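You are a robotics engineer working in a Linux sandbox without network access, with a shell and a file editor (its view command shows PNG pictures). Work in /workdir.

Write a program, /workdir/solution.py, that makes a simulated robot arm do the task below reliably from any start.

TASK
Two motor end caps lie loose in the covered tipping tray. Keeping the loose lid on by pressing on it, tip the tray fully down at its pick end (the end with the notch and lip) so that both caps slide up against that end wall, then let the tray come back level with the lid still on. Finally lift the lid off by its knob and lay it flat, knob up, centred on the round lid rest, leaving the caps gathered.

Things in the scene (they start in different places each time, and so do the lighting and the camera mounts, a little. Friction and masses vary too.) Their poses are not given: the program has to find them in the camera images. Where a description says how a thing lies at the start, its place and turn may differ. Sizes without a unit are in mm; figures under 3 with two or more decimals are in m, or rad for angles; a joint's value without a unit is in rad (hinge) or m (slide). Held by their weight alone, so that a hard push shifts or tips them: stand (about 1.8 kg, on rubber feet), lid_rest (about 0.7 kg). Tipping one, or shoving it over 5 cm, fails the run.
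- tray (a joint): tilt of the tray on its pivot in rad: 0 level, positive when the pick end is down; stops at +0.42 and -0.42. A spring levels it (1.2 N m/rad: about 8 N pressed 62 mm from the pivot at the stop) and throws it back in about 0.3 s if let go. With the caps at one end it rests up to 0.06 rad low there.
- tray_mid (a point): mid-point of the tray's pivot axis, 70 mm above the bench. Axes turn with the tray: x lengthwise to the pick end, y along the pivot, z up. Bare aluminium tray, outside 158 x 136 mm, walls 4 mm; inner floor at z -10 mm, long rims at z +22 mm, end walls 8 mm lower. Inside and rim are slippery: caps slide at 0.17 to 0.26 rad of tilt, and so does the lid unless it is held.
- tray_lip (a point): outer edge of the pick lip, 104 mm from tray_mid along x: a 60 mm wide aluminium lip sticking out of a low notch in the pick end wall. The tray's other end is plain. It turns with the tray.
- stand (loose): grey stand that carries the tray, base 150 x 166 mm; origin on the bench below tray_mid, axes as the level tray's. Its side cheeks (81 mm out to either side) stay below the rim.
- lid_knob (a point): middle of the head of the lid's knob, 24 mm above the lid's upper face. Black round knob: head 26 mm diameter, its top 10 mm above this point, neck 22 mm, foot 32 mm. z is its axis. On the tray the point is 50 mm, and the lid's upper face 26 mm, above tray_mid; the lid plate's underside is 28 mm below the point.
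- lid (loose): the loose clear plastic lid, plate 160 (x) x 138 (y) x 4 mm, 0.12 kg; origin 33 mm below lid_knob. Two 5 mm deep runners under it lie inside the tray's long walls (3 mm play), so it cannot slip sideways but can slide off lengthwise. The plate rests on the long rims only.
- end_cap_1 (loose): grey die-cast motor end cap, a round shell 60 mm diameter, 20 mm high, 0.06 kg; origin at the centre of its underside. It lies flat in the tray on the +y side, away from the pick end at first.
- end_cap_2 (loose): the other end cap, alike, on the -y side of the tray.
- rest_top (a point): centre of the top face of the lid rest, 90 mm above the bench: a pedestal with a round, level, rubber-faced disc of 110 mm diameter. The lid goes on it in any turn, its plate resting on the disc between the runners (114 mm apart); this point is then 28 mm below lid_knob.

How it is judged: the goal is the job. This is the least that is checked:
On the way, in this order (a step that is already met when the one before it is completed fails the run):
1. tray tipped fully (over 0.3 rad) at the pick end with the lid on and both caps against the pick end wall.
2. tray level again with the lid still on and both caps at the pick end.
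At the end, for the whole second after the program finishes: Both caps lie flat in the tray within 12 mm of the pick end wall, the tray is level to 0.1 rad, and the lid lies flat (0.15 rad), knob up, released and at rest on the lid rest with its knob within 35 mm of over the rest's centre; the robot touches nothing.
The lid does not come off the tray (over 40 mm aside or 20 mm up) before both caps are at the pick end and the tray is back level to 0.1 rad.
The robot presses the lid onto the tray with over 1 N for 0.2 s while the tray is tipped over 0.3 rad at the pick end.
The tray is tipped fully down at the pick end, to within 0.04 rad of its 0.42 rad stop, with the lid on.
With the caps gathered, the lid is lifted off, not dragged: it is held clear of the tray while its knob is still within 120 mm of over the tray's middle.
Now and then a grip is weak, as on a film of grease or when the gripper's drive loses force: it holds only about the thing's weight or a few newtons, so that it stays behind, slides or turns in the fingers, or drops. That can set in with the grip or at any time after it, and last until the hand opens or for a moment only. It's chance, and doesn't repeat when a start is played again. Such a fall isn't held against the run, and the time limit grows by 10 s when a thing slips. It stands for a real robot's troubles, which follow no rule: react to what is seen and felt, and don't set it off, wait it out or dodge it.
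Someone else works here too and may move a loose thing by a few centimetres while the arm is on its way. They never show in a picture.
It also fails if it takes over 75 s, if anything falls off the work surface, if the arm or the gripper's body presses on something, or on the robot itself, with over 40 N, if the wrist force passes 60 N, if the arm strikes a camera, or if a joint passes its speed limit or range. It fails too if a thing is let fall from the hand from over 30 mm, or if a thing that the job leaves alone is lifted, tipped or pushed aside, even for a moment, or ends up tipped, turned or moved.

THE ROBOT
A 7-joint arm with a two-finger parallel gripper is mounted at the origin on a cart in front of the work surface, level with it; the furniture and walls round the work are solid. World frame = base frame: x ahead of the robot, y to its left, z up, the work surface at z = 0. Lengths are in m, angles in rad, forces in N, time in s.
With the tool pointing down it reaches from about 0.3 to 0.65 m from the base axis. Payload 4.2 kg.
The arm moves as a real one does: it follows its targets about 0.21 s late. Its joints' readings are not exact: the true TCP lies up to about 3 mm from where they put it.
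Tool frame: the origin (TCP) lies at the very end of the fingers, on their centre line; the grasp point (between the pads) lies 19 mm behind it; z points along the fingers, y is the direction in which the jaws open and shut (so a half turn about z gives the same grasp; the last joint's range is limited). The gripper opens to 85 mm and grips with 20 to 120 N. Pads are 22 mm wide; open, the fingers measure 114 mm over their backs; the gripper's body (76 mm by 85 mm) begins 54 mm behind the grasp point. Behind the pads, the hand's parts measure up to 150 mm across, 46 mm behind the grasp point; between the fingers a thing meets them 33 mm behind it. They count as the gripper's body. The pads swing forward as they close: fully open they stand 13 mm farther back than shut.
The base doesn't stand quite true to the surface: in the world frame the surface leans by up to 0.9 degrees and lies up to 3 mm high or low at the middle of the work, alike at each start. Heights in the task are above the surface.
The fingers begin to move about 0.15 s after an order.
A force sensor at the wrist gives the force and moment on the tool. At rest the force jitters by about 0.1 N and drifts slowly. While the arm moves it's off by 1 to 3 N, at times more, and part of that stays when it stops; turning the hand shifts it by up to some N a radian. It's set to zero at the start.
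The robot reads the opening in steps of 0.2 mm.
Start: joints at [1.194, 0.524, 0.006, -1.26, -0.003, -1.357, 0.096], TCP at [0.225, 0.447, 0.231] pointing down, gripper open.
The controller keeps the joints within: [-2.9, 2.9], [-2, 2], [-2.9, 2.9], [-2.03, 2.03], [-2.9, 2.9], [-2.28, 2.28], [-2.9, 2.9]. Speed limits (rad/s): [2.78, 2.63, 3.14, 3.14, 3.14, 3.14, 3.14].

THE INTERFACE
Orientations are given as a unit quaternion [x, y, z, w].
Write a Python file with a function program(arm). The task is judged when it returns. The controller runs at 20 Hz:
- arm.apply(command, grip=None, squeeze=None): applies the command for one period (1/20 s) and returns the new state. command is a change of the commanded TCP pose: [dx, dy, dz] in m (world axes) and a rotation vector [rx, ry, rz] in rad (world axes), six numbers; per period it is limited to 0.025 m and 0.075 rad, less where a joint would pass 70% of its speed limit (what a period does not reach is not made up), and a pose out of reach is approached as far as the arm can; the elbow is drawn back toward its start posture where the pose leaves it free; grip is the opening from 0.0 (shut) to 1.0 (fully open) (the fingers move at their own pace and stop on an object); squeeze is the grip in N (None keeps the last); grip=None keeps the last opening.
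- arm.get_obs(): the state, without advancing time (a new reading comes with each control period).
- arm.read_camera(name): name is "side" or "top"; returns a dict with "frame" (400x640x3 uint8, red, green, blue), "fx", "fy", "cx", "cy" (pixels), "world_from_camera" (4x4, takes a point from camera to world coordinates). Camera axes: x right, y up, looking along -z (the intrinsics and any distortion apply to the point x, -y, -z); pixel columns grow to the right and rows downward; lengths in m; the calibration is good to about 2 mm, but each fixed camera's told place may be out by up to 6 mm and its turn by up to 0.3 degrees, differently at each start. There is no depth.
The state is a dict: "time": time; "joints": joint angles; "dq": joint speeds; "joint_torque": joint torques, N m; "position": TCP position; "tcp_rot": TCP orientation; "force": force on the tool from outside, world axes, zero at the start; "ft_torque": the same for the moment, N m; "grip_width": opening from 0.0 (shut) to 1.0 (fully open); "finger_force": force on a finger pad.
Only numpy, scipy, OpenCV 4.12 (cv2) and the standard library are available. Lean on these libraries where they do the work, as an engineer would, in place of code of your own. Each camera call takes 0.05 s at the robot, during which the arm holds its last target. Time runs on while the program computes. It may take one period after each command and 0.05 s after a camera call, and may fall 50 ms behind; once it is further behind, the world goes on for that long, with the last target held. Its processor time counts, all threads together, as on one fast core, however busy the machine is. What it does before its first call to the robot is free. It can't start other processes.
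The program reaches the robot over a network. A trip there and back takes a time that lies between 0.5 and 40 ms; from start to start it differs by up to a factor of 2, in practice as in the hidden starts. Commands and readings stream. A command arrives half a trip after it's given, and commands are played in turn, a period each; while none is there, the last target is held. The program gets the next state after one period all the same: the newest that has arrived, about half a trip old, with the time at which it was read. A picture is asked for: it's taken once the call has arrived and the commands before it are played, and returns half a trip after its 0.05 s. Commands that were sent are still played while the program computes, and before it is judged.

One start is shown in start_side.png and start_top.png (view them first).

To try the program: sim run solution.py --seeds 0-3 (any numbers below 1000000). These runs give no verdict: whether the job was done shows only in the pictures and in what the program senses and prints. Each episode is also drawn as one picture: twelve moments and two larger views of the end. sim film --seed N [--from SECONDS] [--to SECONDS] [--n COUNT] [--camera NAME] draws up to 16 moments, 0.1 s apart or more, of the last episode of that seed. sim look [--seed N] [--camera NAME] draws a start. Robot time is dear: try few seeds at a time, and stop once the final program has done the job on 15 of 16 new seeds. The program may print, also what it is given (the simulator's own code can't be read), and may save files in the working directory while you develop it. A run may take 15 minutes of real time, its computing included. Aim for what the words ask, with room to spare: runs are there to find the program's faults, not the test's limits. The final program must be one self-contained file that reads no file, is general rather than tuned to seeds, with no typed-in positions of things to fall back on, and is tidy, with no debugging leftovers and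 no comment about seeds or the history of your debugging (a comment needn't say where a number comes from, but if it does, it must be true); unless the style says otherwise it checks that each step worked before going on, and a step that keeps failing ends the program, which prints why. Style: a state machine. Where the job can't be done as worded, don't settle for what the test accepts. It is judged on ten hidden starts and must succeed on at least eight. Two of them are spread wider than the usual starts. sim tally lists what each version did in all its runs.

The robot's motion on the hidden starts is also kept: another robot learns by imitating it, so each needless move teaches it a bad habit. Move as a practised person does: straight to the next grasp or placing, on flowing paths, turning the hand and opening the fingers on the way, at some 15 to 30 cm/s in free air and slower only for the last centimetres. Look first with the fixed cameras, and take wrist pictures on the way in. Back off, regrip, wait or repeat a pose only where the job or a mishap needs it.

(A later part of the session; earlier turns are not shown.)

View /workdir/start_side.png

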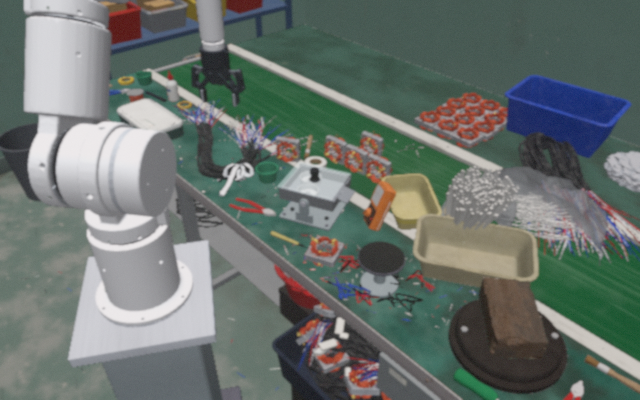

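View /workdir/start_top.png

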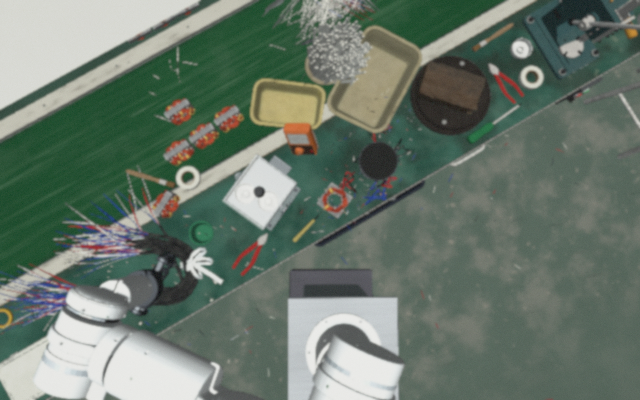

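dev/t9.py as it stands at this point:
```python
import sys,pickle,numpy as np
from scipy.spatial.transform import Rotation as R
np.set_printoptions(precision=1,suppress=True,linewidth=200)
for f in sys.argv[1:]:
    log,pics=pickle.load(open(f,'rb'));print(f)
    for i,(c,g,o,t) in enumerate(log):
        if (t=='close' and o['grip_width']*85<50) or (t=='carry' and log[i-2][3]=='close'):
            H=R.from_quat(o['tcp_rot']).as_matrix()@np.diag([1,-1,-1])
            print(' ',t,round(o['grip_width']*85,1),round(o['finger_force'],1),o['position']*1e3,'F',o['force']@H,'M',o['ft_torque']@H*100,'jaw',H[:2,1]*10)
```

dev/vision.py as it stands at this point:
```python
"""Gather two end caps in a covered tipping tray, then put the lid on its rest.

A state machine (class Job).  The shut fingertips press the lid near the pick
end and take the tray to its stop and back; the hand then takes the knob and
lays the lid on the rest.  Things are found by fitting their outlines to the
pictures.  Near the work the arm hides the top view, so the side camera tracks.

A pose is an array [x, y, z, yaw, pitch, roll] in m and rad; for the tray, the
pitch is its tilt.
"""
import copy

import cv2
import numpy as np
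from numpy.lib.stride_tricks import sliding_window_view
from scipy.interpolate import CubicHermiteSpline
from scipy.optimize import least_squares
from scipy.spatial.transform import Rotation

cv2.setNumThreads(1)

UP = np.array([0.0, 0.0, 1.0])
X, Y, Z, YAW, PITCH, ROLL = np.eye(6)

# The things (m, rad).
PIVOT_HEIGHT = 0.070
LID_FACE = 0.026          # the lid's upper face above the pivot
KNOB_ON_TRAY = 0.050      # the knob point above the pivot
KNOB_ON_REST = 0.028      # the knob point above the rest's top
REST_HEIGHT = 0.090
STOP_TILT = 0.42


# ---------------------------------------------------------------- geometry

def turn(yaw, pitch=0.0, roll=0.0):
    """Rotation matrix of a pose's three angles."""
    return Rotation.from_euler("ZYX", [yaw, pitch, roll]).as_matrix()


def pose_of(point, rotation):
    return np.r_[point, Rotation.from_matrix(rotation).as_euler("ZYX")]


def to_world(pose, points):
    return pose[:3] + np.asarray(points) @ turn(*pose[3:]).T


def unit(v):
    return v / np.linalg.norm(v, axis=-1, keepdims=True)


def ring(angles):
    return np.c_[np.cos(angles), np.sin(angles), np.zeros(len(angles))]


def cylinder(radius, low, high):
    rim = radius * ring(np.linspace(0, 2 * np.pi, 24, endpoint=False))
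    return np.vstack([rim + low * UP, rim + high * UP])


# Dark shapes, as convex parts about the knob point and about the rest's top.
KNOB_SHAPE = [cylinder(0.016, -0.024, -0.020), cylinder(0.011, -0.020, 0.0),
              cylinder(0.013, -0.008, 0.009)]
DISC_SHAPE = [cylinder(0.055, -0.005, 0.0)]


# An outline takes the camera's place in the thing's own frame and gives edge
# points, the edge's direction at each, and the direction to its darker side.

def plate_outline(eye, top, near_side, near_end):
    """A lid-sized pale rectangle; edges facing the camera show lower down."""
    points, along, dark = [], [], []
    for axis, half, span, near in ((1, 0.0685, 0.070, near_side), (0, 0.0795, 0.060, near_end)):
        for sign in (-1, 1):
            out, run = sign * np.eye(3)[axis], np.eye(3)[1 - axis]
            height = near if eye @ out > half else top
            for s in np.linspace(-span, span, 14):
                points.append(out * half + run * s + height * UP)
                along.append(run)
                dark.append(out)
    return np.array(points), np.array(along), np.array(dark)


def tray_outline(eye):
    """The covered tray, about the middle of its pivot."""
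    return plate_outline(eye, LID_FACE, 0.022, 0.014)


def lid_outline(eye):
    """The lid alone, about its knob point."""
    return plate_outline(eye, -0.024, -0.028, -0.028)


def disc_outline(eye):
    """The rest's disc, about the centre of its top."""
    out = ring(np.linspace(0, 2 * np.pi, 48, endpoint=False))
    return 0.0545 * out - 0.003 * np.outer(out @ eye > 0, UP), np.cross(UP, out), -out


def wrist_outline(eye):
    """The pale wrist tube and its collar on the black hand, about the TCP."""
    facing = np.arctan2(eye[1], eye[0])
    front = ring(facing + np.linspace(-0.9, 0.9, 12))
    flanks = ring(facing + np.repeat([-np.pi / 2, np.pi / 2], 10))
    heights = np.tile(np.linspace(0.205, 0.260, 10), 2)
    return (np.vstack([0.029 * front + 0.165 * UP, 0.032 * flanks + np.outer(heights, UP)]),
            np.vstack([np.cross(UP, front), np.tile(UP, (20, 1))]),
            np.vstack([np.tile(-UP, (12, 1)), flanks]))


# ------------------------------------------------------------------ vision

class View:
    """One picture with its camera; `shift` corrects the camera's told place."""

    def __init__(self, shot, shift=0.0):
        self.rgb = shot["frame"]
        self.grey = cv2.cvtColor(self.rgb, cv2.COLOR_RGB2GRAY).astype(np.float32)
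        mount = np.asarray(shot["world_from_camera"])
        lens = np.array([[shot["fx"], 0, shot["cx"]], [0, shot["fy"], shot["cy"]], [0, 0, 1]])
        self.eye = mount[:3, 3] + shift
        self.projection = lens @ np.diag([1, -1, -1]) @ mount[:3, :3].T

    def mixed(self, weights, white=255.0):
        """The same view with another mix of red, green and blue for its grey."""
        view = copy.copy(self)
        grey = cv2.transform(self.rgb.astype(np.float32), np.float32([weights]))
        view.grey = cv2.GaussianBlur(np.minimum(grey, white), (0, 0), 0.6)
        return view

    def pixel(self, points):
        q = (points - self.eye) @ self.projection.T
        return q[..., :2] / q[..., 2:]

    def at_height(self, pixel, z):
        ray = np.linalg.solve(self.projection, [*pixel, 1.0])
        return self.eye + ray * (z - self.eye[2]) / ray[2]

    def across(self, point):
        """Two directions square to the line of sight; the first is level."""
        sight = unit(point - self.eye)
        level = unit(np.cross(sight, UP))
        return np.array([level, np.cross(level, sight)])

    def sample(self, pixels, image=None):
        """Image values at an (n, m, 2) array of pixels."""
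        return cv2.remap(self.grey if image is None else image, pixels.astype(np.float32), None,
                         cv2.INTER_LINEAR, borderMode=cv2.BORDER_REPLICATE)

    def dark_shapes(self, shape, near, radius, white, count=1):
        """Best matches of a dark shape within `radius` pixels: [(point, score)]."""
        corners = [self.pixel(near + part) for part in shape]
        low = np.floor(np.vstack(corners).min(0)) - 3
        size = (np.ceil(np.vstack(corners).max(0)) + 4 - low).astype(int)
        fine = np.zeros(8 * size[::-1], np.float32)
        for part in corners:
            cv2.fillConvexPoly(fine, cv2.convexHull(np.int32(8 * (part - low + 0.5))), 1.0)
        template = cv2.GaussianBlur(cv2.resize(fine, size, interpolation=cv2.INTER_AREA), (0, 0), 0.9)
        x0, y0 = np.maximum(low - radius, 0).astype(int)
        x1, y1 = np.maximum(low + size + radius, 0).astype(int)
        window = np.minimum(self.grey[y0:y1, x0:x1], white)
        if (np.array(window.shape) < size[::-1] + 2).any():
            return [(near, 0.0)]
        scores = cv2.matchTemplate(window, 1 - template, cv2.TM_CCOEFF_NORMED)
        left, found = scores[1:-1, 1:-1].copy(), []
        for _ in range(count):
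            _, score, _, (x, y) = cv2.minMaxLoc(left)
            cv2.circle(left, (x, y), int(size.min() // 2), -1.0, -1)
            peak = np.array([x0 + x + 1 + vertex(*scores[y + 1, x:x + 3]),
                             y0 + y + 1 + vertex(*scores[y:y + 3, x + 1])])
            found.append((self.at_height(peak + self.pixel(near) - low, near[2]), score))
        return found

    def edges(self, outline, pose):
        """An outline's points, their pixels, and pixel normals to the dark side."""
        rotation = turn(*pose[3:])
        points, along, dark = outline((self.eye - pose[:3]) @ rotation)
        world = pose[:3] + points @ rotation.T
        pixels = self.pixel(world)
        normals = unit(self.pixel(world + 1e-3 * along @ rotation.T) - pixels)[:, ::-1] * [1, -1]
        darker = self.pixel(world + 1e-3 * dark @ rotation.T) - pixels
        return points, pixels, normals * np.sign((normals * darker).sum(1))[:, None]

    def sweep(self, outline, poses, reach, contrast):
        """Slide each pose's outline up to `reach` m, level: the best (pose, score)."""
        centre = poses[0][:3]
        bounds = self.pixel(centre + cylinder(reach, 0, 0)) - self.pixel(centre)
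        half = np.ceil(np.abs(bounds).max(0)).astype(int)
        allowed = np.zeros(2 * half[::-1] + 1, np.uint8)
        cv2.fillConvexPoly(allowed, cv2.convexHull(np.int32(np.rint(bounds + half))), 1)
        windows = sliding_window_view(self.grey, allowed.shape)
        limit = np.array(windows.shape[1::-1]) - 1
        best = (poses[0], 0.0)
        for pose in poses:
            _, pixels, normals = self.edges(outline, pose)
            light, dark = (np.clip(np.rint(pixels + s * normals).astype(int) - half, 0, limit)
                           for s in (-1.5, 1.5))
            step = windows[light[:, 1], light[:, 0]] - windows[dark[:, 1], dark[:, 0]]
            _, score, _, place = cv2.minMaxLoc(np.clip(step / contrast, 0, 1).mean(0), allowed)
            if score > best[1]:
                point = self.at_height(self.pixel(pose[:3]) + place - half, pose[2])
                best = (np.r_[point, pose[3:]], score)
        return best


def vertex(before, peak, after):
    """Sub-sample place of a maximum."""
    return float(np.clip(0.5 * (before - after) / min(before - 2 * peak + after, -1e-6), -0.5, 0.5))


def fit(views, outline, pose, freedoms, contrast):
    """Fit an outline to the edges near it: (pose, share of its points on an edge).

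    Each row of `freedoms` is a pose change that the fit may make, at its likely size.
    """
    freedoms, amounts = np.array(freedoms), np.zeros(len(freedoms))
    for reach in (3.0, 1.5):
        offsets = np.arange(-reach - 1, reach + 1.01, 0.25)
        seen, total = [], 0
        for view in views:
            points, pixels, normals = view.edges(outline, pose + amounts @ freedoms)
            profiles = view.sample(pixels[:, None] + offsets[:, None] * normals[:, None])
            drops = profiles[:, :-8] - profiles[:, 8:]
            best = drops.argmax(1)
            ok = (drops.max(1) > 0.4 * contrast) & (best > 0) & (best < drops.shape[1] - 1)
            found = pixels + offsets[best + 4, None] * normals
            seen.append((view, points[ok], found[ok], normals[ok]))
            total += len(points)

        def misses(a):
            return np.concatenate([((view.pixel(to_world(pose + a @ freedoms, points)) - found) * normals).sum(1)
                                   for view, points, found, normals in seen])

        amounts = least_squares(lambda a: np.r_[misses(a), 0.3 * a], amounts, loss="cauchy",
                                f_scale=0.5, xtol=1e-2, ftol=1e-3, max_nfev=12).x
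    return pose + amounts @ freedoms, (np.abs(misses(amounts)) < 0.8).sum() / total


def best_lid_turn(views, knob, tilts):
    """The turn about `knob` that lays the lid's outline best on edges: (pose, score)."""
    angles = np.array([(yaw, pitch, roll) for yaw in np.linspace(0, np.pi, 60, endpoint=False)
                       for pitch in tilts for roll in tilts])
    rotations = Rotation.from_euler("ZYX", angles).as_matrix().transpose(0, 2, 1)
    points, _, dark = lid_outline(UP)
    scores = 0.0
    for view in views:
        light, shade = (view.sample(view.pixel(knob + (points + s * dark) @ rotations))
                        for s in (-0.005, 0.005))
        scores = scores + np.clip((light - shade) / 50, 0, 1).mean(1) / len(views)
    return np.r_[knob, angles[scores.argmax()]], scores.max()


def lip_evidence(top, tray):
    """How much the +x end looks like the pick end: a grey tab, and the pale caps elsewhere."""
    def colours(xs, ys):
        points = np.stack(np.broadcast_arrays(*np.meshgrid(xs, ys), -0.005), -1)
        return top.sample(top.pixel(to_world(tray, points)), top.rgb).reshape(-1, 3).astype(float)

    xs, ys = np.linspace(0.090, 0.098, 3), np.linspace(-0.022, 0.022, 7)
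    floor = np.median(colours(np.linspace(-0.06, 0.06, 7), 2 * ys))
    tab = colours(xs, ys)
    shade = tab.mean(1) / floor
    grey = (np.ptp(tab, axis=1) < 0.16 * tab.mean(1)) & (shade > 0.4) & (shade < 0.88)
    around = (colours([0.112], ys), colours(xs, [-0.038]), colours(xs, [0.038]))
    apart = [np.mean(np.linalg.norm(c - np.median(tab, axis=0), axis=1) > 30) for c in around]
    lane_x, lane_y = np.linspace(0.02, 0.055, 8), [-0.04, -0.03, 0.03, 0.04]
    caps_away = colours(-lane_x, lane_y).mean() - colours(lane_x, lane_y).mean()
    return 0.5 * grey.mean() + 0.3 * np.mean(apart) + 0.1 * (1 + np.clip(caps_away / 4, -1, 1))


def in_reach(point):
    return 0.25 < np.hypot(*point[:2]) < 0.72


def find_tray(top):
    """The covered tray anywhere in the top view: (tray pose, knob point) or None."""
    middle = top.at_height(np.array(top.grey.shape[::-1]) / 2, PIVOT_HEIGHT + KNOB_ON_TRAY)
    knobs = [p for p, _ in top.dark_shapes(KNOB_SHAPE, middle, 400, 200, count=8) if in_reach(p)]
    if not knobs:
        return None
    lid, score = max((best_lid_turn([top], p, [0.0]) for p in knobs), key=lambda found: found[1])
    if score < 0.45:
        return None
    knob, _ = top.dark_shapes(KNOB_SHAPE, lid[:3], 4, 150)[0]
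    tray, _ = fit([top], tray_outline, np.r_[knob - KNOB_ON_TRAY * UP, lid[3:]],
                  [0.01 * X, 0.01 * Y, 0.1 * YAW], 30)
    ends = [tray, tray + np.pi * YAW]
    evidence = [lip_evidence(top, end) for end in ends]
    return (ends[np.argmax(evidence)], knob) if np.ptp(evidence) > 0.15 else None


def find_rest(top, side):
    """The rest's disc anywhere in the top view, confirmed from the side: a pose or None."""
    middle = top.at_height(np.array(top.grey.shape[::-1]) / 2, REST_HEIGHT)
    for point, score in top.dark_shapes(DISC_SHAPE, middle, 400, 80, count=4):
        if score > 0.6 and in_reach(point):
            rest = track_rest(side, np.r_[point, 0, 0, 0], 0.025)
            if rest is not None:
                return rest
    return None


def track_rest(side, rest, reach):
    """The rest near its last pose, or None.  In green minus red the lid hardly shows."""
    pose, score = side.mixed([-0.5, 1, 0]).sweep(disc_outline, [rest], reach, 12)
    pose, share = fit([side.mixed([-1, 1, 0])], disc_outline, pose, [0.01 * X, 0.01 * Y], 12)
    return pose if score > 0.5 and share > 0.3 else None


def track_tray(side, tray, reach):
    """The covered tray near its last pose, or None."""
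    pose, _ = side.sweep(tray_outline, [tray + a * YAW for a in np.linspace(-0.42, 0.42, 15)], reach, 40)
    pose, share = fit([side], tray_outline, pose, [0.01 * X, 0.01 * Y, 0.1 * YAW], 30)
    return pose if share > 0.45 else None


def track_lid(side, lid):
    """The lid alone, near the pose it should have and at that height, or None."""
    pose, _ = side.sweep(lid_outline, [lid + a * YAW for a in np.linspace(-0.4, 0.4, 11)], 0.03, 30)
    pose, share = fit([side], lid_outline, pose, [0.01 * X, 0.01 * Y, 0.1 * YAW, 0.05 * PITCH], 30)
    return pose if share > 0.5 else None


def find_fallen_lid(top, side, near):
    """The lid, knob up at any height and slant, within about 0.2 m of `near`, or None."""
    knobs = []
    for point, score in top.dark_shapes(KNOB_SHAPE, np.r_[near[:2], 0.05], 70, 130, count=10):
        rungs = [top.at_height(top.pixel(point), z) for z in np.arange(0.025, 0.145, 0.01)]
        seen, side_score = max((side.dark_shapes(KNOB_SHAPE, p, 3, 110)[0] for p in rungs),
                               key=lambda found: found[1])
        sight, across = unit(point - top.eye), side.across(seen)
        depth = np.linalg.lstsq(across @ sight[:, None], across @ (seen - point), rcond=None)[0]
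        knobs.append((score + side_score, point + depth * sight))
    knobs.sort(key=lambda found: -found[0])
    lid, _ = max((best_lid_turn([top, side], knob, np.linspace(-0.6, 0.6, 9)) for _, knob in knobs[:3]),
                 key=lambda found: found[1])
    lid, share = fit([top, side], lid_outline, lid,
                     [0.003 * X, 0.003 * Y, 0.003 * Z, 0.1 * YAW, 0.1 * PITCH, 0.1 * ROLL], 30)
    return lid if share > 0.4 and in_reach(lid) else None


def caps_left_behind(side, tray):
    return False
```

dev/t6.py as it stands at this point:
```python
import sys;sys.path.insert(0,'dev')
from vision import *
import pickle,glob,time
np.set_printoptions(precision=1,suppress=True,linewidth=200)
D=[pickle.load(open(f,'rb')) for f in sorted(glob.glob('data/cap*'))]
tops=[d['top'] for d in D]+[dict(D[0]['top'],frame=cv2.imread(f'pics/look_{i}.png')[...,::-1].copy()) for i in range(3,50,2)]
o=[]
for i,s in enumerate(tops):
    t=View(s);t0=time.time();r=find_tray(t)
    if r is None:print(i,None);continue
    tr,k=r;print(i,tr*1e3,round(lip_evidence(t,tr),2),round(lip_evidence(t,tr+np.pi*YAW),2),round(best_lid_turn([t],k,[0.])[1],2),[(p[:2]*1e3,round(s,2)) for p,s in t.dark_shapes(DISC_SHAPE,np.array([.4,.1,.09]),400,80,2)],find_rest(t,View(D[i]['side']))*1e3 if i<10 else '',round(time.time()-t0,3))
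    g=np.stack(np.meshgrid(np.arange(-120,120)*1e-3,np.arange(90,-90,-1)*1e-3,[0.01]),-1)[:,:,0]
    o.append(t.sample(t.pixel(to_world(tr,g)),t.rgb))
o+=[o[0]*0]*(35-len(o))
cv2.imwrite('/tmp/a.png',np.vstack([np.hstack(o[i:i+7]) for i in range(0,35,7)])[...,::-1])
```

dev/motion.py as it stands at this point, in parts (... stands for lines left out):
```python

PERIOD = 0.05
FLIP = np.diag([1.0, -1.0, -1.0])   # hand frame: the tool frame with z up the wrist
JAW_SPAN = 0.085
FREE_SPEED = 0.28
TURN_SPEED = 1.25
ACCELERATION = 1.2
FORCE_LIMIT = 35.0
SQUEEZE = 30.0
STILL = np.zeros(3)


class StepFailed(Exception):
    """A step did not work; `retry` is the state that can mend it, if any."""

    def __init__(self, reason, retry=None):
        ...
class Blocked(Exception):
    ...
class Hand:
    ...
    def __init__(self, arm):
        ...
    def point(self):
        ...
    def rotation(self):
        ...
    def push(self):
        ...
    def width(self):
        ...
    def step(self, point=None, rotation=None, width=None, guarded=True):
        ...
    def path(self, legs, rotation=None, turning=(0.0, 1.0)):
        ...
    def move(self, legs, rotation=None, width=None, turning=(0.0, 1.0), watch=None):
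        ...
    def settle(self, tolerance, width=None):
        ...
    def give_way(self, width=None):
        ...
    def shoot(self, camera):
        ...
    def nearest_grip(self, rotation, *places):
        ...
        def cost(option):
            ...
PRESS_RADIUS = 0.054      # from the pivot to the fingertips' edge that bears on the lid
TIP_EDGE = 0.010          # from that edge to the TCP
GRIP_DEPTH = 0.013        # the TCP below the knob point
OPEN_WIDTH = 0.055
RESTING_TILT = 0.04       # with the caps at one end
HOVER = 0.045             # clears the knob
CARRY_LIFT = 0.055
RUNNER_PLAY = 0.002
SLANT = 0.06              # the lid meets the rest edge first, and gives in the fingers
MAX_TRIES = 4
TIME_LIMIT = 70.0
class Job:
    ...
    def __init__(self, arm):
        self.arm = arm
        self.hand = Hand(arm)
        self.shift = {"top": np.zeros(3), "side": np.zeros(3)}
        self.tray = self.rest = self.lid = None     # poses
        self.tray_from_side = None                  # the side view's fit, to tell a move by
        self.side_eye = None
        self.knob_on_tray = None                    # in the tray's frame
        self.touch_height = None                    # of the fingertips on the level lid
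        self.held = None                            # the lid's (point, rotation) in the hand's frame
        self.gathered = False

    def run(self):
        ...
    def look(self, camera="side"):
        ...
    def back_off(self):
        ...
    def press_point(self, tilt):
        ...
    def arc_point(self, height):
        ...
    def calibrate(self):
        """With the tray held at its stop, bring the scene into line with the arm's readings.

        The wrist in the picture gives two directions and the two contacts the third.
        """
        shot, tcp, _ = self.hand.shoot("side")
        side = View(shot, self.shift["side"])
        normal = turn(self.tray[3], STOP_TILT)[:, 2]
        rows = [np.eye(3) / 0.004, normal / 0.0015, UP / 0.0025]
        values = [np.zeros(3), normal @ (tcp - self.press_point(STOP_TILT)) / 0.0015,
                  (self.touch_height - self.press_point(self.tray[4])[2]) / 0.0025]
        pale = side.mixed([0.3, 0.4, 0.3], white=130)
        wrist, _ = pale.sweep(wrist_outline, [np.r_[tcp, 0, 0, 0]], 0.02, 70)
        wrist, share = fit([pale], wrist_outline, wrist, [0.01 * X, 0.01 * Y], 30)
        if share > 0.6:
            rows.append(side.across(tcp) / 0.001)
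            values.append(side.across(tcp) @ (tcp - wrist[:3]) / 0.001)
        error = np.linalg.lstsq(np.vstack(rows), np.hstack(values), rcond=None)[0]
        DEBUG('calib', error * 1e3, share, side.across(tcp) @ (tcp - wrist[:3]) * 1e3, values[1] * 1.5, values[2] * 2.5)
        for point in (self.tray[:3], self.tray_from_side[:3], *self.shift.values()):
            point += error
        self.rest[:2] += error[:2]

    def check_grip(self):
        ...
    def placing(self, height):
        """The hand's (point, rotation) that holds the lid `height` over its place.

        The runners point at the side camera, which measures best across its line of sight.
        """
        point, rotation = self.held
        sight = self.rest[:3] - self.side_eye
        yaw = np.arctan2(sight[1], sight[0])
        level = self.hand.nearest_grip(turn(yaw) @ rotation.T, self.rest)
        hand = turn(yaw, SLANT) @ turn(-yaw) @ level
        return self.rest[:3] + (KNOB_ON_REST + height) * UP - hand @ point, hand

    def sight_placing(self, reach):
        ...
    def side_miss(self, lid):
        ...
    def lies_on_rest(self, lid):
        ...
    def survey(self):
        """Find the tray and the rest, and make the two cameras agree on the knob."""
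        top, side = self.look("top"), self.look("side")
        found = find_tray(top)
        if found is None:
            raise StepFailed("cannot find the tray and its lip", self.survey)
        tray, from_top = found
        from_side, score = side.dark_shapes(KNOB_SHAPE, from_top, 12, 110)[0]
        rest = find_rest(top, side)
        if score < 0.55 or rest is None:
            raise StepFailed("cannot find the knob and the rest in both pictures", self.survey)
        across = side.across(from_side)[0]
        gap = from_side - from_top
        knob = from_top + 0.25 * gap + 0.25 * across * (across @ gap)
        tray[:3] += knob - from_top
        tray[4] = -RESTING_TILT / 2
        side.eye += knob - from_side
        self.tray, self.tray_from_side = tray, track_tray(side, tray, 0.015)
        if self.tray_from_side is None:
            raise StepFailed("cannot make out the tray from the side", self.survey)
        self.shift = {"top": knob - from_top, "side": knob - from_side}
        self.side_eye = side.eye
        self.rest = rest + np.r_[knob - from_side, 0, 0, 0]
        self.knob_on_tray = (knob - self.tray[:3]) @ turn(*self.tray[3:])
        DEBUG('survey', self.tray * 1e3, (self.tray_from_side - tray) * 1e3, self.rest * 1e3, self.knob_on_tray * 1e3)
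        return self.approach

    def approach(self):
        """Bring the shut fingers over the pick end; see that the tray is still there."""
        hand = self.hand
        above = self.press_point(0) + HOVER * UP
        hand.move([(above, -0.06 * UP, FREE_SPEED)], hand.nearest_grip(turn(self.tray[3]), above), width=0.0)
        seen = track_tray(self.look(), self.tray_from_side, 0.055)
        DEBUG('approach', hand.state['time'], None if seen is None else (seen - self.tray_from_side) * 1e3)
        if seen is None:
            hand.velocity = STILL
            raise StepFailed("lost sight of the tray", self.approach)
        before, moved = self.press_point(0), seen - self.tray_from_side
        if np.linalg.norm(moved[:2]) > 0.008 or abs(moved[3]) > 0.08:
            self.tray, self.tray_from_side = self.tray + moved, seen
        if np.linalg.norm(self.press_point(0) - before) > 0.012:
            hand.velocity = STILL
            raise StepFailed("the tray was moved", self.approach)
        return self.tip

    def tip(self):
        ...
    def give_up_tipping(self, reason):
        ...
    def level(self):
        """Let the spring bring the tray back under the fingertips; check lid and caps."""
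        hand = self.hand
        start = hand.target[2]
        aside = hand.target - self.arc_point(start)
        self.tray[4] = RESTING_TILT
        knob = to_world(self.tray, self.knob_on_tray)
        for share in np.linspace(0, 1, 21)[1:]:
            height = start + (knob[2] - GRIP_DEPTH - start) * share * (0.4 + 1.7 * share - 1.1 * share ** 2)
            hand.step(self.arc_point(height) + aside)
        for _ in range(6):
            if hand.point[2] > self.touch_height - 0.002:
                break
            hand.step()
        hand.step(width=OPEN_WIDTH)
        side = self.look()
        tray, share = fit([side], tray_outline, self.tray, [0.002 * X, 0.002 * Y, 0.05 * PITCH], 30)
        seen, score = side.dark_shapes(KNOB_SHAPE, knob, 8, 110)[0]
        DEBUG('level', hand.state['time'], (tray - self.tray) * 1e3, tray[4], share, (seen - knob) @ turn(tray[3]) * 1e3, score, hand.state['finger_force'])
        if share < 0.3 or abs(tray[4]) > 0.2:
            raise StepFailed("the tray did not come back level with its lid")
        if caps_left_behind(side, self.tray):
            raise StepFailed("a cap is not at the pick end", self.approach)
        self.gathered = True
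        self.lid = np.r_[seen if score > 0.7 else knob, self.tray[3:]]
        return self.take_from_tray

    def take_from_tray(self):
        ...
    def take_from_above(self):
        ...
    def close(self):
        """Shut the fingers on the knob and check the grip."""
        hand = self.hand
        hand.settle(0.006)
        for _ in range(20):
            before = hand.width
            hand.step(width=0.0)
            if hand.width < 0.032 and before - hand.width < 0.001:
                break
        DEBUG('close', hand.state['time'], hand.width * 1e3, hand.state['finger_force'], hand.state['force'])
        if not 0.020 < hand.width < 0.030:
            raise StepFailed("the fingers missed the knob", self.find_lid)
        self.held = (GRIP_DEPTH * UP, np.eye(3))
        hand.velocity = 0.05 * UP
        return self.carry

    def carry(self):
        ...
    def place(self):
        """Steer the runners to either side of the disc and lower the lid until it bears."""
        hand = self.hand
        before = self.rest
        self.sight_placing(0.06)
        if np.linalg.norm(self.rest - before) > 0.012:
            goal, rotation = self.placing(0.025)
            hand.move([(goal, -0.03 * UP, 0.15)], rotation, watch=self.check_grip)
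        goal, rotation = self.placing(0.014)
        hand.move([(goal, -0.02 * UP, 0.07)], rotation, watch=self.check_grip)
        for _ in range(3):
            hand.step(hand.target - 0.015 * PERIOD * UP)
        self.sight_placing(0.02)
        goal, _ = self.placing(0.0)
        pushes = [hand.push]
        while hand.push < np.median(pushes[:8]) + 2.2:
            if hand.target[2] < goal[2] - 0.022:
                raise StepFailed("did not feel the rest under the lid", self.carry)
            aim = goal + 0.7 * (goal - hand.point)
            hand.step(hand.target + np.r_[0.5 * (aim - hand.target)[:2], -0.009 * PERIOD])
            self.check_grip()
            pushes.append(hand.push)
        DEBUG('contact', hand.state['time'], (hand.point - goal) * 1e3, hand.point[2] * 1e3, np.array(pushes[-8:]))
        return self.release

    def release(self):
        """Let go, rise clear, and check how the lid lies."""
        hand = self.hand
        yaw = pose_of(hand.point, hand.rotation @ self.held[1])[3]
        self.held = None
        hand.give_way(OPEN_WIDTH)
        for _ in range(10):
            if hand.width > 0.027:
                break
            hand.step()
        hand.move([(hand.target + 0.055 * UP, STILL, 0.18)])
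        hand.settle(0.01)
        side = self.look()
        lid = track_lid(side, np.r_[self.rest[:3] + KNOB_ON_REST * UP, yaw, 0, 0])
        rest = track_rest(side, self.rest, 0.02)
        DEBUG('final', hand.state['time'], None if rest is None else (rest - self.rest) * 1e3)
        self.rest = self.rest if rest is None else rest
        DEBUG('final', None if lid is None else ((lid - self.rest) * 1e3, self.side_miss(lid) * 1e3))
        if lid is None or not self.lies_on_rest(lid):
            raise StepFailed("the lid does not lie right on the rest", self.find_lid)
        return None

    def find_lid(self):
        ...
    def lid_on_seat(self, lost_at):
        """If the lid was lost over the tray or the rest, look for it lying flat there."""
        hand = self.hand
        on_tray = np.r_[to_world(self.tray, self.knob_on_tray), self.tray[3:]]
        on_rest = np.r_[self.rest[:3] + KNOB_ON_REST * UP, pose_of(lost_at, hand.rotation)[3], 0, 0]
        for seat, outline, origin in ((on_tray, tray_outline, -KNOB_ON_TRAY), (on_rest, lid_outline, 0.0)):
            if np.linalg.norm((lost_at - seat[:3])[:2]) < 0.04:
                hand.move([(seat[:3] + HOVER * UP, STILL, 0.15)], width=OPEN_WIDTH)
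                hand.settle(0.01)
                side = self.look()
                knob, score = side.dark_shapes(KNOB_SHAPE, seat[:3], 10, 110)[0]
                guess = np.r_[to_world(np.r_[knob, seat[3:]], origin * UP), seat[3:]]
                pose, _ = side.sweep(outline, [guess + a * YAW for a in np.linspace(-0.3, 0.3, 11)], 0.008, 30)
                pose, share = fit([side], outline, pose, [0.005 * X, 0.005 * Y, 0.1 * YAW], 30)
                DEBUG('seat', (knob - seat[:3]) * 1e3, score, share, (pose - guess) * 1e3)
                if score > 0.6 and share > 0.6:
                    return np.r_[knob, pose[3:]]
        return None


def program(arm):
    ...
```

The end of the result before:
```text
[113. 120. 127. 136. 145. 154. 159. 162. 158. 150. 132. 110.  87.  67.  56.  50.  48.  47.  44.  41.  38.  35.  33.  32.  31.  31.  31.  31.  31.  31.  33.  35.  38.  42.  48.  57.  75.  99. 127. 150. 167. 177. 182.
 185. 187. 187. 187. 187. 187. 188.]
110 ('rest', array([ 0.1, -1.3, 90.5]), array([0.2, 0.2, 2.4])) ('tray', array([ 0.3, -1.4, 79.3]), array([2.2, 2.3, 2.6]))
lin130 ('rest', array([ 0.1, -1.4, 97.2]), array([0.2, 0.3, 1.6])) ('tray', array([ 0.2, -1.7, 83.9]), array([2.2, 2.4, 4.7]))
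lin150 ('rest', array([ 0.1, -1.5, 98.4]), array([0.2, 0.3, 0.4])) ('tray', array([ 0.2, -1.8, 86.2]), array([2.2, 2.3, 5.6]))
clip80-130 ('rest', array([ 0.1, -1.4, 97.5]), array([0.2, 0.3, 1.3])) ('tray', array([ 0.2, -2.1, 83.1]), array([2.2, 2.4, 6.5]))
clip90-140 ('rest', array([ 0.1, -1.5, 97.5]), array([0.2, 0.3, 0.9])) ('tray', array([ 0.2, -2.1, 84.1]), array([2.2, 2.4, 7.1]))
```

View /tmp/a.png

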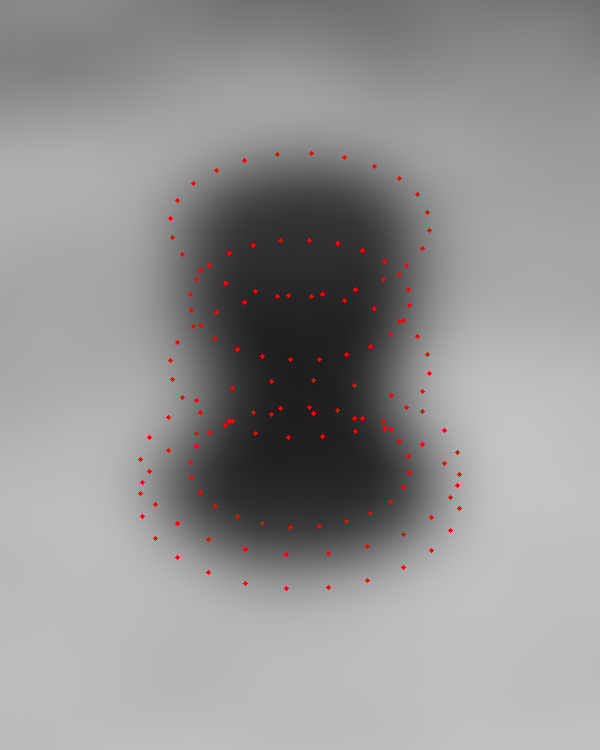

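```bash
cd /workdir; python3 - <<'E'
s=open('dev/vision.py').read()
def rep(a,b,new):
    global s
    i=s.index(a);j=s.index(b,i) if b else len(s);s=s[:i]+new+s[j:]
s=s.replace("0.165 * UP","0.168 * UP")
rep("KNOB_SHAPE = [","DISC_SHAPE",'''KNOB_SHAPE = [cylinder(0.016, -0.0235, -0.019), cylinder(0.011, -0.019, 0.0),
              cylinder(0.013, -0.006, 0.010)]
''')
s=s.replace("window = np.minimum(self.grey[y0:y1, x0:x1], white)","window = np.minimum(self.grey[y0:y1, x0:x1] / white, 1) ** 2.2")
rep("    def sweep(","def vertex",'''    def slide(self, rate, poses, reach):
        """Slide each pose up to `reach` m, level: the best (pose, score).

        rate(pose, around) scores all slides at once; around(pixels) gives, for
        each pixel, the grey values that the slides bring under it.
        """
        centre = poses[0][:3]
        bounds = self.pixel(centre + cylinder(reach, 0, 0)) - self.pixel(centre)
        half = np.ceil(np.abs(bounds).max(0)).astype(int)
        allowed = np.zeros(2 * half[::-1] + 1, np.uint8)
        cv2.fillConvexPoly(allowed, cv2.convexHull(np.int32(np.rint(bounds + half))), 1)
        windows = sliding_window_view(self.grey, allowed.shape)

        def around(pixels):
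            x, y = np.clip(np.rint(pixels).astype(int) - half, 0, np.array(windows.shape[1::-1]) - 1).T
            return windows[y, x]

        best = (poses[0], 0.0)
        for pose in poses:
            _, score, _, place = cv2.minMaxLoc(rate(pose, around), allowed)
            if score > best[1]:
                point = self.at_height(self.pixel(pose[:3]) + place - half, pose[2])
                best = (np.r_[point, pose[3:]], score)
        return best

    def sweep(self, outline, poses, reach, contrast):
        """Slide an outline to where it lies best on edges: (pose, score)."""
        def rate(pose, around):
            _, pixels, normals = self.edges(outline, pose)
            step = around(pixels - 1.5 * normals) - around(pixels + 1.5 * normals)
            return np.clip(step / contrast, 0, 1).mean(0)

        return self.slide(rate, poses, reach)


''')
rep("def track_tray(","def track_lid(",'''def track_tray(side, tray, first_side, first_tray):
    """The covered tray near its last pose, by its looks in the first side view, or None."""
    points = grid(np.linspace(-0.088, 0.088, 20), np.linspace(-0.078, 0.078, 18), LID_FACE)
    looks = first_side.sample(first_side.pixel(to_world(first_tray, points)))

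    def rate(pose, around):
        now = around(side.pixel(to_world(pose, points.reshape(-1, 3))))
        return 1 - np.minimum(np.abs(now - looks.reshape(-1, 1, 1)) / 30, 1).mean(0)

    pose, score = side.slide(rate, [tray + a * YAW for a in np.linspace(-0.42, 0.42, 15)], 0.06)
    pose, score = side.slide(rate, [pose + a * YAW for a in (-0.03, 0, 0.03)], 0.005)
    DEBUG('track', score)
    return pose if score > 0.4 else None


''')
s=s.replace('''def cylinder(''','''def grid(xs, ys, z):
    return np.stack(np.broadcast_arrays(*np.meshgrid(xs, ys), z), -1)


def cylinder(''')
s=s.replace('''        points = np.stack(np.broadcast_arrays(*np.meshgrid(xs, ys), -0.005), -1)
        return top.sample(top.pixel(to_world(tray, points)), top.rgb).reshape(-1, 3).astype(float)''','''        pixels = top.pixel(to_world(tray, grid(xs, ys, -0.005)))
        return top.sample(pixels, top.rgb).reshape(-1, 3).astype(float)''')
s=s.replace("(KNOB_SHAPE, p, 3, 110)","(KNOB_SHAPE, p, 3, 130)")
rep("def caps_left_behind",None,'''def cap_glint(side, tray, x_from, x_to):
    """How much paler than the tray's floor its palest spot is between two places along it."""
    points = grid(np.arange(-0.066, 0.067, 0.003), np.arange(-0.054, 0.055, 0.003), -0.008)
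    sight = (side.eye - tray[:3]) @ turn(*tray[3:]) - points
    at_rim = points + sight * 0.030 / sight[..., 2:]
    values = side.sample(side.pixel(to_world(tray, points)))
    values[(np.abs(at_rim[..., :2]) > [0.072, 0.058]).any(-1)] = 0
    clear = cv2.erode(np.uint8(values > 0.6 * values.max()), np.ones((3, 3))) > 0
    part = clear & (points[..., 0] > x_from) & (points[..., 0] < x_to)
    return np.percentile(values[part], 96) - np.percentile(values[clear], 40) if part.sum() > 25 else 0.0
''')
open('dev/vision.py','w').write(s)

s=open('dev/motion.py').read()
s=s.replace("FORCE_LIMIT = 35.0\nSQUEEZE = 30.0","FORCE_LIMIT = 40.0\nSQUEEZE = 40.0")
rep("        self.tray_from_side = None","        self.touch_height",'''        self.knob_on_tray = None                    # in the frame of the tray as first seen
        self.first_side = self.first_tray = None    # the first side view, and the tray in it
''')
s=s.replace("(self.tray[:3], self.tray_from_side[:3], *self.shift.values())","(self.tray[:3], *self.shift.values())")
s=s.replace("self.side_eye)","self.first_side.eye)").replace("- self.side_eye","- self.first_side.eye")
rep("        side.eye += knob - from_side","        self.shift = {\"top\": knob",'''        side.eye += knob - from_side
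        self.tray, self.first_tray, self.first_side = tray, tray.copy(), side
''')
s=s.replace("        self.side_eye = side.eye\n","").replace("(self.tray_from_side - tray) * 1e3, ","score, ")
s=s.replace("from_top, 12, 110","from_top, 12, 150").replace("knob, 8, 110","knob, 8, 150").replace("seat[:3], 10, 110","seat[:3], 10, 150")
rep("        seen = track_tray(self.look()","        if np.linalg.norm(self.press_point(0) - before)",'''        side = self.look()
        seen = track_tray(side, self.tray, self.first_side, self.first_tray)
        DEBUG('approach', hand.state['time'], None if seen is None else (seen - self.tray) * 1e3)
        if seen is None:
            hand.velocity = STILL
            raise StepFailed("lost sight of the tray", self.approach)
        before, moved = self.press_point(0), seen - self.tray
        if np.linalg.norm(moved[:2]) > 0.005 or abs(moved[3]) > 0.04:
            self.tray = seen
''')
s=s.replace('''        self.tray[4] = RESTING_TILT
        knob = to_world(self.tray, self.knob_on_tray)
''','''        knob = to_world(self.tray, self.knob_on_tray)   # the fingertips take the lid back to where it was
        resting = np.r_[self.tray[:4], RESTING_TILT, 0]
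''').replace("tray_outline, self.tray, [0.002","tray_outline, resting, [0.002")
s=s.replace('''        if caps_left_behind(side, self.tray):
''','''        glint, glint_before = (cap_glint(*sight, -0.07, 0.005)
                               for sight in ((side, resting), (self.first_side, self.first_tray)))
        DEBUG('caps', glint, glint_before, cap_glint(side, resting, 0.02, 0.07))
        if False:
''').replace("seen if score > 0.7 else knob, self.tray[3:]","seen if score > 0.8 else knob, resting[3:]")
s=s.replace("on_tray = np.r_[to_world(self.tray, self.knob_on_tray), self.tray[3:]]","on_tray = np.r_[to_world(self.tray, self.knob_on_tray), self.tray[3], RESTING_TILT, 0]")
s=s.replace('''            before = hand.width
            hand.step(width=0.0)
''','''            before, force = hand.width, np.array(hand.state["force"])
            pushed = np.linalg.norm(force) > 4
            hand.step(hand.target + pushed * np.clip(1.5e-4 * force, -0.003, 0.003), width=0.0, guarded=False)
''').replace("Shut the fingers on the knob and check the grip.","Shut the fingers on the knob, yielding to it, and check the grip.")
s=s.replace("pushes[:8]) + 2.2","pushes[:8]) + 1.9")
open('dev/motion.py','w').write(s)
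E
python3 dev/t11.py | tail -5 | head -1; cat > dev/t12.py <<'E'
import sys;sys.path.insert(0,'dev')
import vision
from vision import *
import pickle,glob,time
vision.DEBUG=lambda *a:print(round(a[1],2),end=' ')
np.set_printoptions(precision=1,suppress=True,linewidth=220)
for f in sorted(glob.glob('data/r_*')):
    log,pics=pickle.load(open(f,'rb'))
    A=[p for p in pics if p[3]=='approach'][0];J=A[5];v0=View(pics[1][1],J['shift']['side']);t0=J['tray']
    t=time.time();r=track_tray(View(A[1],J['shift']['side']),t0+np.array([.02,-.02,0,.1,0,0]),v0,t0);print((r-t0)*1e3,round(time.time()-t,3),end=' ')
    for p in pics:
        if p[3]=='level':
            v=View(p[1],p[5]['shift']['side']);tr=np.r_[p[5]['tray'][:4],.04,0]
            print('yaw',round(tr[3],1),np.array([cap_glint(v0,t0,-.07,.005),cap_glint(v,tr,-.07,.005),cap_glint(v0,t0,.025,.07),cap_glint(v,tr,.025,.07)]),end='')
    print()
E
python3 dev/t12.py; python3 dev/t6.py | cut -c1-150 | awk 'NR<=34{print $1,$(NF-20),$0}' | grep -c None;  python3 dev/t6.py | sed 's/.*0\. \] \([0-9.]* [0-9.]* [0-9.]*\) \[(.*\]), \(0.[0-9]*\)), (.*\]), \(0.[0-9]*\))\].*/\1 \2 \3/' | tr '\n' '|'
```

```text
110 ('rest', array([ 0.1, -1.9, 93. ]), array([0.3, 0.2, 2.4])) ('tray', array([ 0.2, -2.3, 80.7]), array([2.1, 2.3, 3.3]))
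0.85 [ 0.2 -1.1  0.  10.   0.   0. ] 0.022 yaw 2.5 [38.3  1.8  9.5 38.3]
0.79 [ 1. -0.  0. 10.  0.  0.] 0.018 yaw 5.0 [25.3  3.6  0.7 26.4]
0.84 [ 1.2 -1.7 -0.  10.   0.   0. ] 0.011 yaw 3.8 [28.1  4.8  0.7 30.5]
0.82 [ 0.8 -0.   0.  10.   0.   0. ] 0.009 yaw 5.2 [36.1  5.2  1.8 32.6]
0.79 [ 1. -0.  0. 10.  0.  0.] 0.009 
0.85 [ 0.2 -1.1  0.  10.   0.   0. ] 0.023 yaw 2.5 [38.3  1.5  9.5 38.4]
0.84 [ 1.2 -1.7 -0.  10.   0.   0. ] 0.019 yaw 3.7 [28.1  3.7  0.7 29.2]
0.82 [ 0.8 -0.   0.  10.   0.   0. ] 0.01 yaw 5.2 [36.1  5.8  1.8 35.1]
0.85 [ 0.3 -1.1 -0.  10.   0.   0. ] 0.01 yaw 2.4 [37.8  2.3  9.5 38.4]
0.77 [  1.   -0.1  -0.  -20.    0.    0. ] 0.01 yaw 4.9 [25.7  3.3 -1.9 24.4]
0.85 [ 1.2  0.1 -0.  10.   0.   0. ] 0.009 yaw 1.8 [36.   2.1  0.9 33.6]
0.84 [ 1.2 -1.2 -0.  10.   0.   0. ] 0.01 yaw 5.5 [34.   6.4  0.7 36.7]
0
1.0 0.0 0.98 0.94 0.59|1.0 0.0 1.0 0.91 0.59|0.99 0.29 0.82 0.9 0.59|0.99 0.21 0.65 0.92 0.61|1.0 0.0 0.92 0.91 0.58|1.0 0.21 0.86 0.9 0.59|0.99 0.11 0.71 0.84 0.57|1.0 0.5 0.91 0.91 0.61|1.0 0.06 0.99 0.92 0.6|1.0 0.02 0.86 0.88 0.59|1.0 0.14 0.67 0.95 0.6|0.99 0.22 0.8 0.92 0.58|1.0 0.0 0.99 0.94 0.59|1.0 0.0 1.0 0.92 0.58|1.0 0.1 0.71 0.88 0.58|1.0 0.21 0.86 0.91 0.59|1.0 0.0 0.92 0.91 0.58|1.0 0.36 0.87 0.93 0.61|1.0 0.02 0.86 0.88 0.59|1.0 0.02 0.99 0.92 0.59|1.0 0.17 0.71 0.91 0.58|1.0 0.1 0.74 0.76 0.56|1.0 0.1 0.72 0.87 0.61|0.8 0.51 0.84 0.91 0.6|1.0 0.18 0.72 0.79 0.58|1.0 0.64 0.77 0.92 0.58|1.0 0.02 0.99 0.95 0.6|0.91 0.03 1.0 0.93 0.6|1.0 0.1 0.7 0.9 0.59|1.0 0.0 0.87 0.89 0.57|1.0 0.0 0.94 0.88 0.56|0.98 0.35 0.72 0.92 0.59|1.0 0.0 0.91 0.86 0.61|0.99 0.14 0.66 0.94 0.6|
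awk: cmd. line:1: (FILENAME=- FNR=31) fatal: attempt to access field -2
```

```bash
cd /workdir; python3 - <<'E'
s=open('dev/vision.py').read()
s=s.replace("cylinder(0.016, -0.0235, -0.019), cylinder(0.011, -0.019, 0.0)","cylinder(0.016, -0.024, -0.020), cylinder(0.011, -0.020, 0.0)").replace("cylinder(0.013, -0.006, 0.010)","cylinder(0.013, -0.008, 0.008)")
s=s.replace("if score > 0.6 and in_reach(point)","if score > 0.64 and in_reach(point)")
open('dev/vision.py','w').write(s)
s=open('dev/motion.py').read()
s=s.replace("        if False:\n","        if glint > max(0.55 * glint_before, 12):\n")
open('dev/motion.py','w').write(s)
E
python3 dev/t11.py | tail -5 | head -1; mkdir -p data/old; mv data/r_* data/old; cat dev/vision.py dev/motion.py dev/rec.py > dev/x.py; sim run dev/x.py --seeds 3,6,7,9,10,11 | grep -v drawn; python3 dev/t9.py data/r_* | grep -v ' 0.0 \[' | cut -c1-90
```

```text
110 ('rest', array([ 0.1, -1. , 93.7]), array([0.3, 0.2, 2.2])) ('tray', array([ 0.3, -1. , 81.9]), array([2.1, 2.4, 3.6]))
seed 3: ran (12.61 s, 0.05 s of it while the program computed)
  peaks (forces smoothed over 0.04 s; joint_speed as a share of its limit): {'wrist_N': 29.47, 'joint_speed': 0.46}; upsets: ['lid_rest was moved 25 mm at 7.9 s']
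  printed:
    survey [ 393.1  300.5   70.  2433.6  -20.     0. ] 0.85 [ 571.4 -172.    90.     0.     0.     0. ] [ 1.7  1.  50. ]
    track 0.86
    approach 1.8 [ 0.  0. -0.  0.  0.  0.]
    stop 3.9 level 97.07 touch 94.55 travel 25.35 25.28 18.79
    calib [-3.1  0.8 -2.7] 1.0 [-3.5 -1.8] -2.22 -2.53
    level 5.14 [  1.2   0.4   0.    0.  111.7   0. ] 0.09 0.75 [-0.9  2.8  0. ] 0.82 0.0
    caps 2.23 37.84 37.89
    close 6.39 24.14 38.58 [ 0.6  3.6 10.1]
    sight 8.76 [-12.7  18.6] [-0.9  5.2  0.  -7.5 49.9  0. ]
    sight 9.38 [-1.  -0.3] [-1.   6.1  0.  -5.   4.   0. ]
    contact 10.32 [0.3 0.2 5.5] 110.45 [-1.7 -1.1 -1.  -0.8 -0.5 -0.2  0.2  1.3]
    final 11.25 [0.2 0.3 0.  0.  0.  0. ]
    final (array([   2.7,    2.9,   28. , 1148.5,   25.3,    0. ]), np.float64(1.3171101606470688))
    Done: the tray was tipped to its stop and the lid lies on its rest.
    /workdir/data/r_21035059_2437.pkl
seed 6: ran (13.04 s)
  peaks (forces smoothed over 0.04 s; joint_speed as a share of its limit): {'wrist_N': 21.58, 'joint_speed': 0.47}
  printed:
    survey [ 455.5  236.4   70.  5507.2  -20.     0. ] 0.94 [ 515.8 -115.2   90.     0.     0.     0. ] [ 2.2 -1.2 50. ]
    track 0.89
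    approach 2.19 [ 0. -0. -0.  0.  0.  0.]
    stop 4.64 level 97.07 touch 94.68 travel 25.35 26.94 13.85
    calib [-2.9 -3.5 -3.8] 0.97 [-1.9 -6. ] -3.5 -2.4
    level 5.88 [-5.  -0.2  0.   0.  72.5  0. ] 0.05 0.66 [-2. -3. -0.] 0.91 0.0
    caps 5.92 33.57 35.29
    close 7.13 24.14 38.05 [ 1.   0.5 20.4]
    sight 9.05 [-1.  -3.5] [ -0.3  -3.3   0.    5.3 -15.1   0. ]
    sight 9.57 [-0.5 -0.3] [ -0.7  -3.2  -0.  -14.8   6.5   0. ]
    contact 10.82 [0.3 1.  2.8] 107.8 [-1.2 -1.2 -1.  -0.9 -0.8 -0.2  0.3  0.8]
    final 11.73 [0.  0.1 0.  0.  0.  0. ]
    final (array([   1.5,   -0.4,   28. , 1196.1,    9.9,    0. ]), np.float64(1.5301498098380617))
    Done: the tray was tipped to its stop and the lid lies on its rest.
    /workdir/data/r_21036845_2436.pkl
seed 7: ran (13.05 s)
  peaks (forces smoothed over 0.04 s; joint_speed as a share of its limit): {'wrist_N': 22.86, 'joint_speed': 0.28}
  printed:
    survey [ 464.   289.7   70.  4584.8  -20.     0. ] 0.83 [ 549.9 -130.2   90.     0.     0.     0. ] [ 1.2 -0.6 50. ]
    track 0.83
    approach 1.9 [ 0.  0. -0.  0.  0.  0.]
    stop 4.35 level 97.07 touch 96.39 travel 25.35 26.56 12.15
    calib [ 1.2 -4.6 -3.6] 0.94 [ 2.3 -6. ] -1.94 -0.68
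    level 5.58 [ -0.6   1.5   0.    0.  110.2   0. ] 0.09 0.7 [-11.6   4.7   0. ] 0.46 0.0
    caps 5.03 27.1 28.01
    close 6.78 24.14 38.92 [-0.8 -0.3  5.3]
    sight 8.85 [-1.3 -3. ] [-1.8 -6.  -0.  -1.7 43.9  0. ]
    sight 9.37 [-0.2 -0.9] [ -0.4  -1.7  -0.    2.9 -51.9   0. ]
    contact 10.82 [0.1 0.1 1.4] 106.32 [-1.5 -1.2 -1.1 -1.  -1.1 -1.2 -1.   0.8]
    final 11.74 [-0.2  0.3  0.   0.   0.   0. ]
    final (array([   0.9,   -0.1,   28. , 1166.8,   18.8,    0. ]), np.float64(0.887111676958991))
    Done: the tray was tipped to its stop and the lid lies on its rest.
    /workdir/data/r_21036478_2438.pkl
seed 9: ran (13.14 s)
  peaks (forces smoothed over 0.04 s; joint_speed as a share of its limit): {'wrist_N': 34.48, 'joint_speed': 0.4}; upsets: ['lid_rest was moved 22 mm at 8.5 s']
  printed:
    survey [ 404.9  292.2   70.  1727.9  -20.     0. ] 0.91 [535.  -46.8  90.    0.    0.    0. ] [ 0.9  0.8 50. ]
    track 0.89
    approach 1.32 [-0.  0. -0.  0.  0.  0.]
    stop 4.42 level 97.07 touch 97.12 travel 25.35 30.48 8.78
    calib [-0.4 -4.7 -2.4] 0.97 [ 0.2 -4.9] -4.71 0.04
    level 5.68 [-2.3 -2.4  0.   0.  82.9  0. ] 0.06 0.8 [-2.9  5.1  0. ] 0.79 0.0
    caps 1.57 31.63 29.49
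    close 6.98 24.14 38.43 [-4.1  1.  13.7]
    sight 8.82 [-20.1 -14.5] [ 1.6  5.8  0.   1.2 53.6  0. ]
    sight 9.5 [0.3 1. ] [ 2.6  3.6 -0.   4.6 -9.   0. ]
    contact 10.85 [0.4 0.4 2.1] 107.11 [-1.8 -1.6 -1.3 -1.4 -0.9 -0.1  0.2  1.8]
    final 11.83 [ 0.2 -0.1  0.   0.   0.   0. ]
    final (array([   1.2,    2.7,   28. , 1238.5,   13.6,    0. ]), np.float64(0.20699809128506072))
    Done: the tray was tipped to its stop and the lid lies on its rest.
    /workdir/data/r_21038783_2442.pkl
seed 10: ran (12.89 s)
  peaks (forces smoothed over 0.04 s; joint_speed as a share of its limit): {'wrist_N': 25.5, 'joint_speed': 0.22}
  printed:
    survey [ 458.   254.4   70.  4114.1  -20.     0. ] 0.95 [535.9 -55.2  90.    0.    0.    0. ] [ 1.8  0.4 50. ]
    track 0.86
    approach 1.93 [-0.  0. -0.  0.  0.  0.]
    stop 4.28 level 97.07 touch 97.05 travel 25.35 25.91 15.5
    calib [ 0.4 -6.  -2.6] 1.0 [ 1.5 -6.2] -0.63 -0.02
    level 5.54 [-1.3 -2.   0.   0.  85.9  0. ] 0.07 0.55 [ 5.8 -5.1  0. ] 0.45 0.0
    caps 15.17 29.61 36.55
    close 6.74 24.14 38.82 [-1.5  0.1  6.7]
    sight 8.42 [-0.7 -2.1] [ -1.9 -13.3   0.    4.7  19.1   0. ]
    sight 8.9 [-0.7 -0.9] [ -4.  -14.1   0.  -17.   21.4   0. ]
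    contact 10.55 [ 0.1 -0.2 -2.5] 109.77 [-1.1 -0.9 -0.8 -1.2 -0.9 -1.1  0.1  3.3]
    final 11.57 [0.7 0.3 0.  0.  0.  0. ]
    final (array([  -0.3,   -1. ,   28. , 1180.1,    6.9,    0. ]), np.float64(0.11623630709265576))
    Done: the tray was tipped to its stop and the lid lies on its rest.
    /workdir/data/r_21061744_2469.pkl
seed 11: ran (13.18 s)
  peaks (forces smoothed over 0.04 s; joint_speed as a share of its limit): {'wrist_N': 52.95, 'joint_speed': 0.34}
  printed:
    survey [ 424.8  292.9   70.  3363.3  -20.     0. ] 0.79 [ 584.7 -212.1   90.     0.     0.     0. ] [ 0.8  1.4 50. ]
    track 0.9
    approach 1.43 [ 0.  0. -0.  0.  0.  0.]
    stop 4.03 level 97.07 touch 94.65 travel 25.35 27.41 13.52
    calib [ 2.6 -3.9 -3.6] 1.0 [ 3.3 -5.4] -4.15 -2.42
    level 5.29 [  1.3  -0.4   0.    0.  104.2   0. ] 0.08 0.73 [ 1.3  1.6 -0. ] 0.88 0.0
    caps 1.66 30.8 38.06
    close 6.54 24.14 38.65 [-1.8  4.  11. ]
    sight 9.03 [-0.8 -2.3] [  1.3   0.6   0.   13.4 -11.5   0. ]
    sight 9.55 [-0.7 -1.2] [ 3.1 -3.8  0.  -8.3  2.6  0. ]
    contact 10.85 [-1.5 -0.8  2.9] 107.97 [-1.2 -1.7 -1.4 -1.1 -0.8 -0.2  0.4  1.5]
    release: the hand ran into something; going on with find_lid
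    seat [-0.1 -0.4  0. ] 0.98 0.75 [1.7 1.9 0.  2.2 0.  0. ]
    found 11.88 [ 585.7 -219.9  118.  1054.9    0.     0. ]
    Done: the tray was tipped to its stop and the lid lies on its rest.
    /workdir/data/r_21063903_2472.pkl
6 run
Traceback (most recent call last):
  File "/workdir/dev/t9.py", line 5, in <module>
    log,pics=pickle.load(open(f,'rb'));print(f)
             ~~~~~~~~~~~^^^^^^^^^^^^^^
ModuleNotFoundError: No module named 'program'
```

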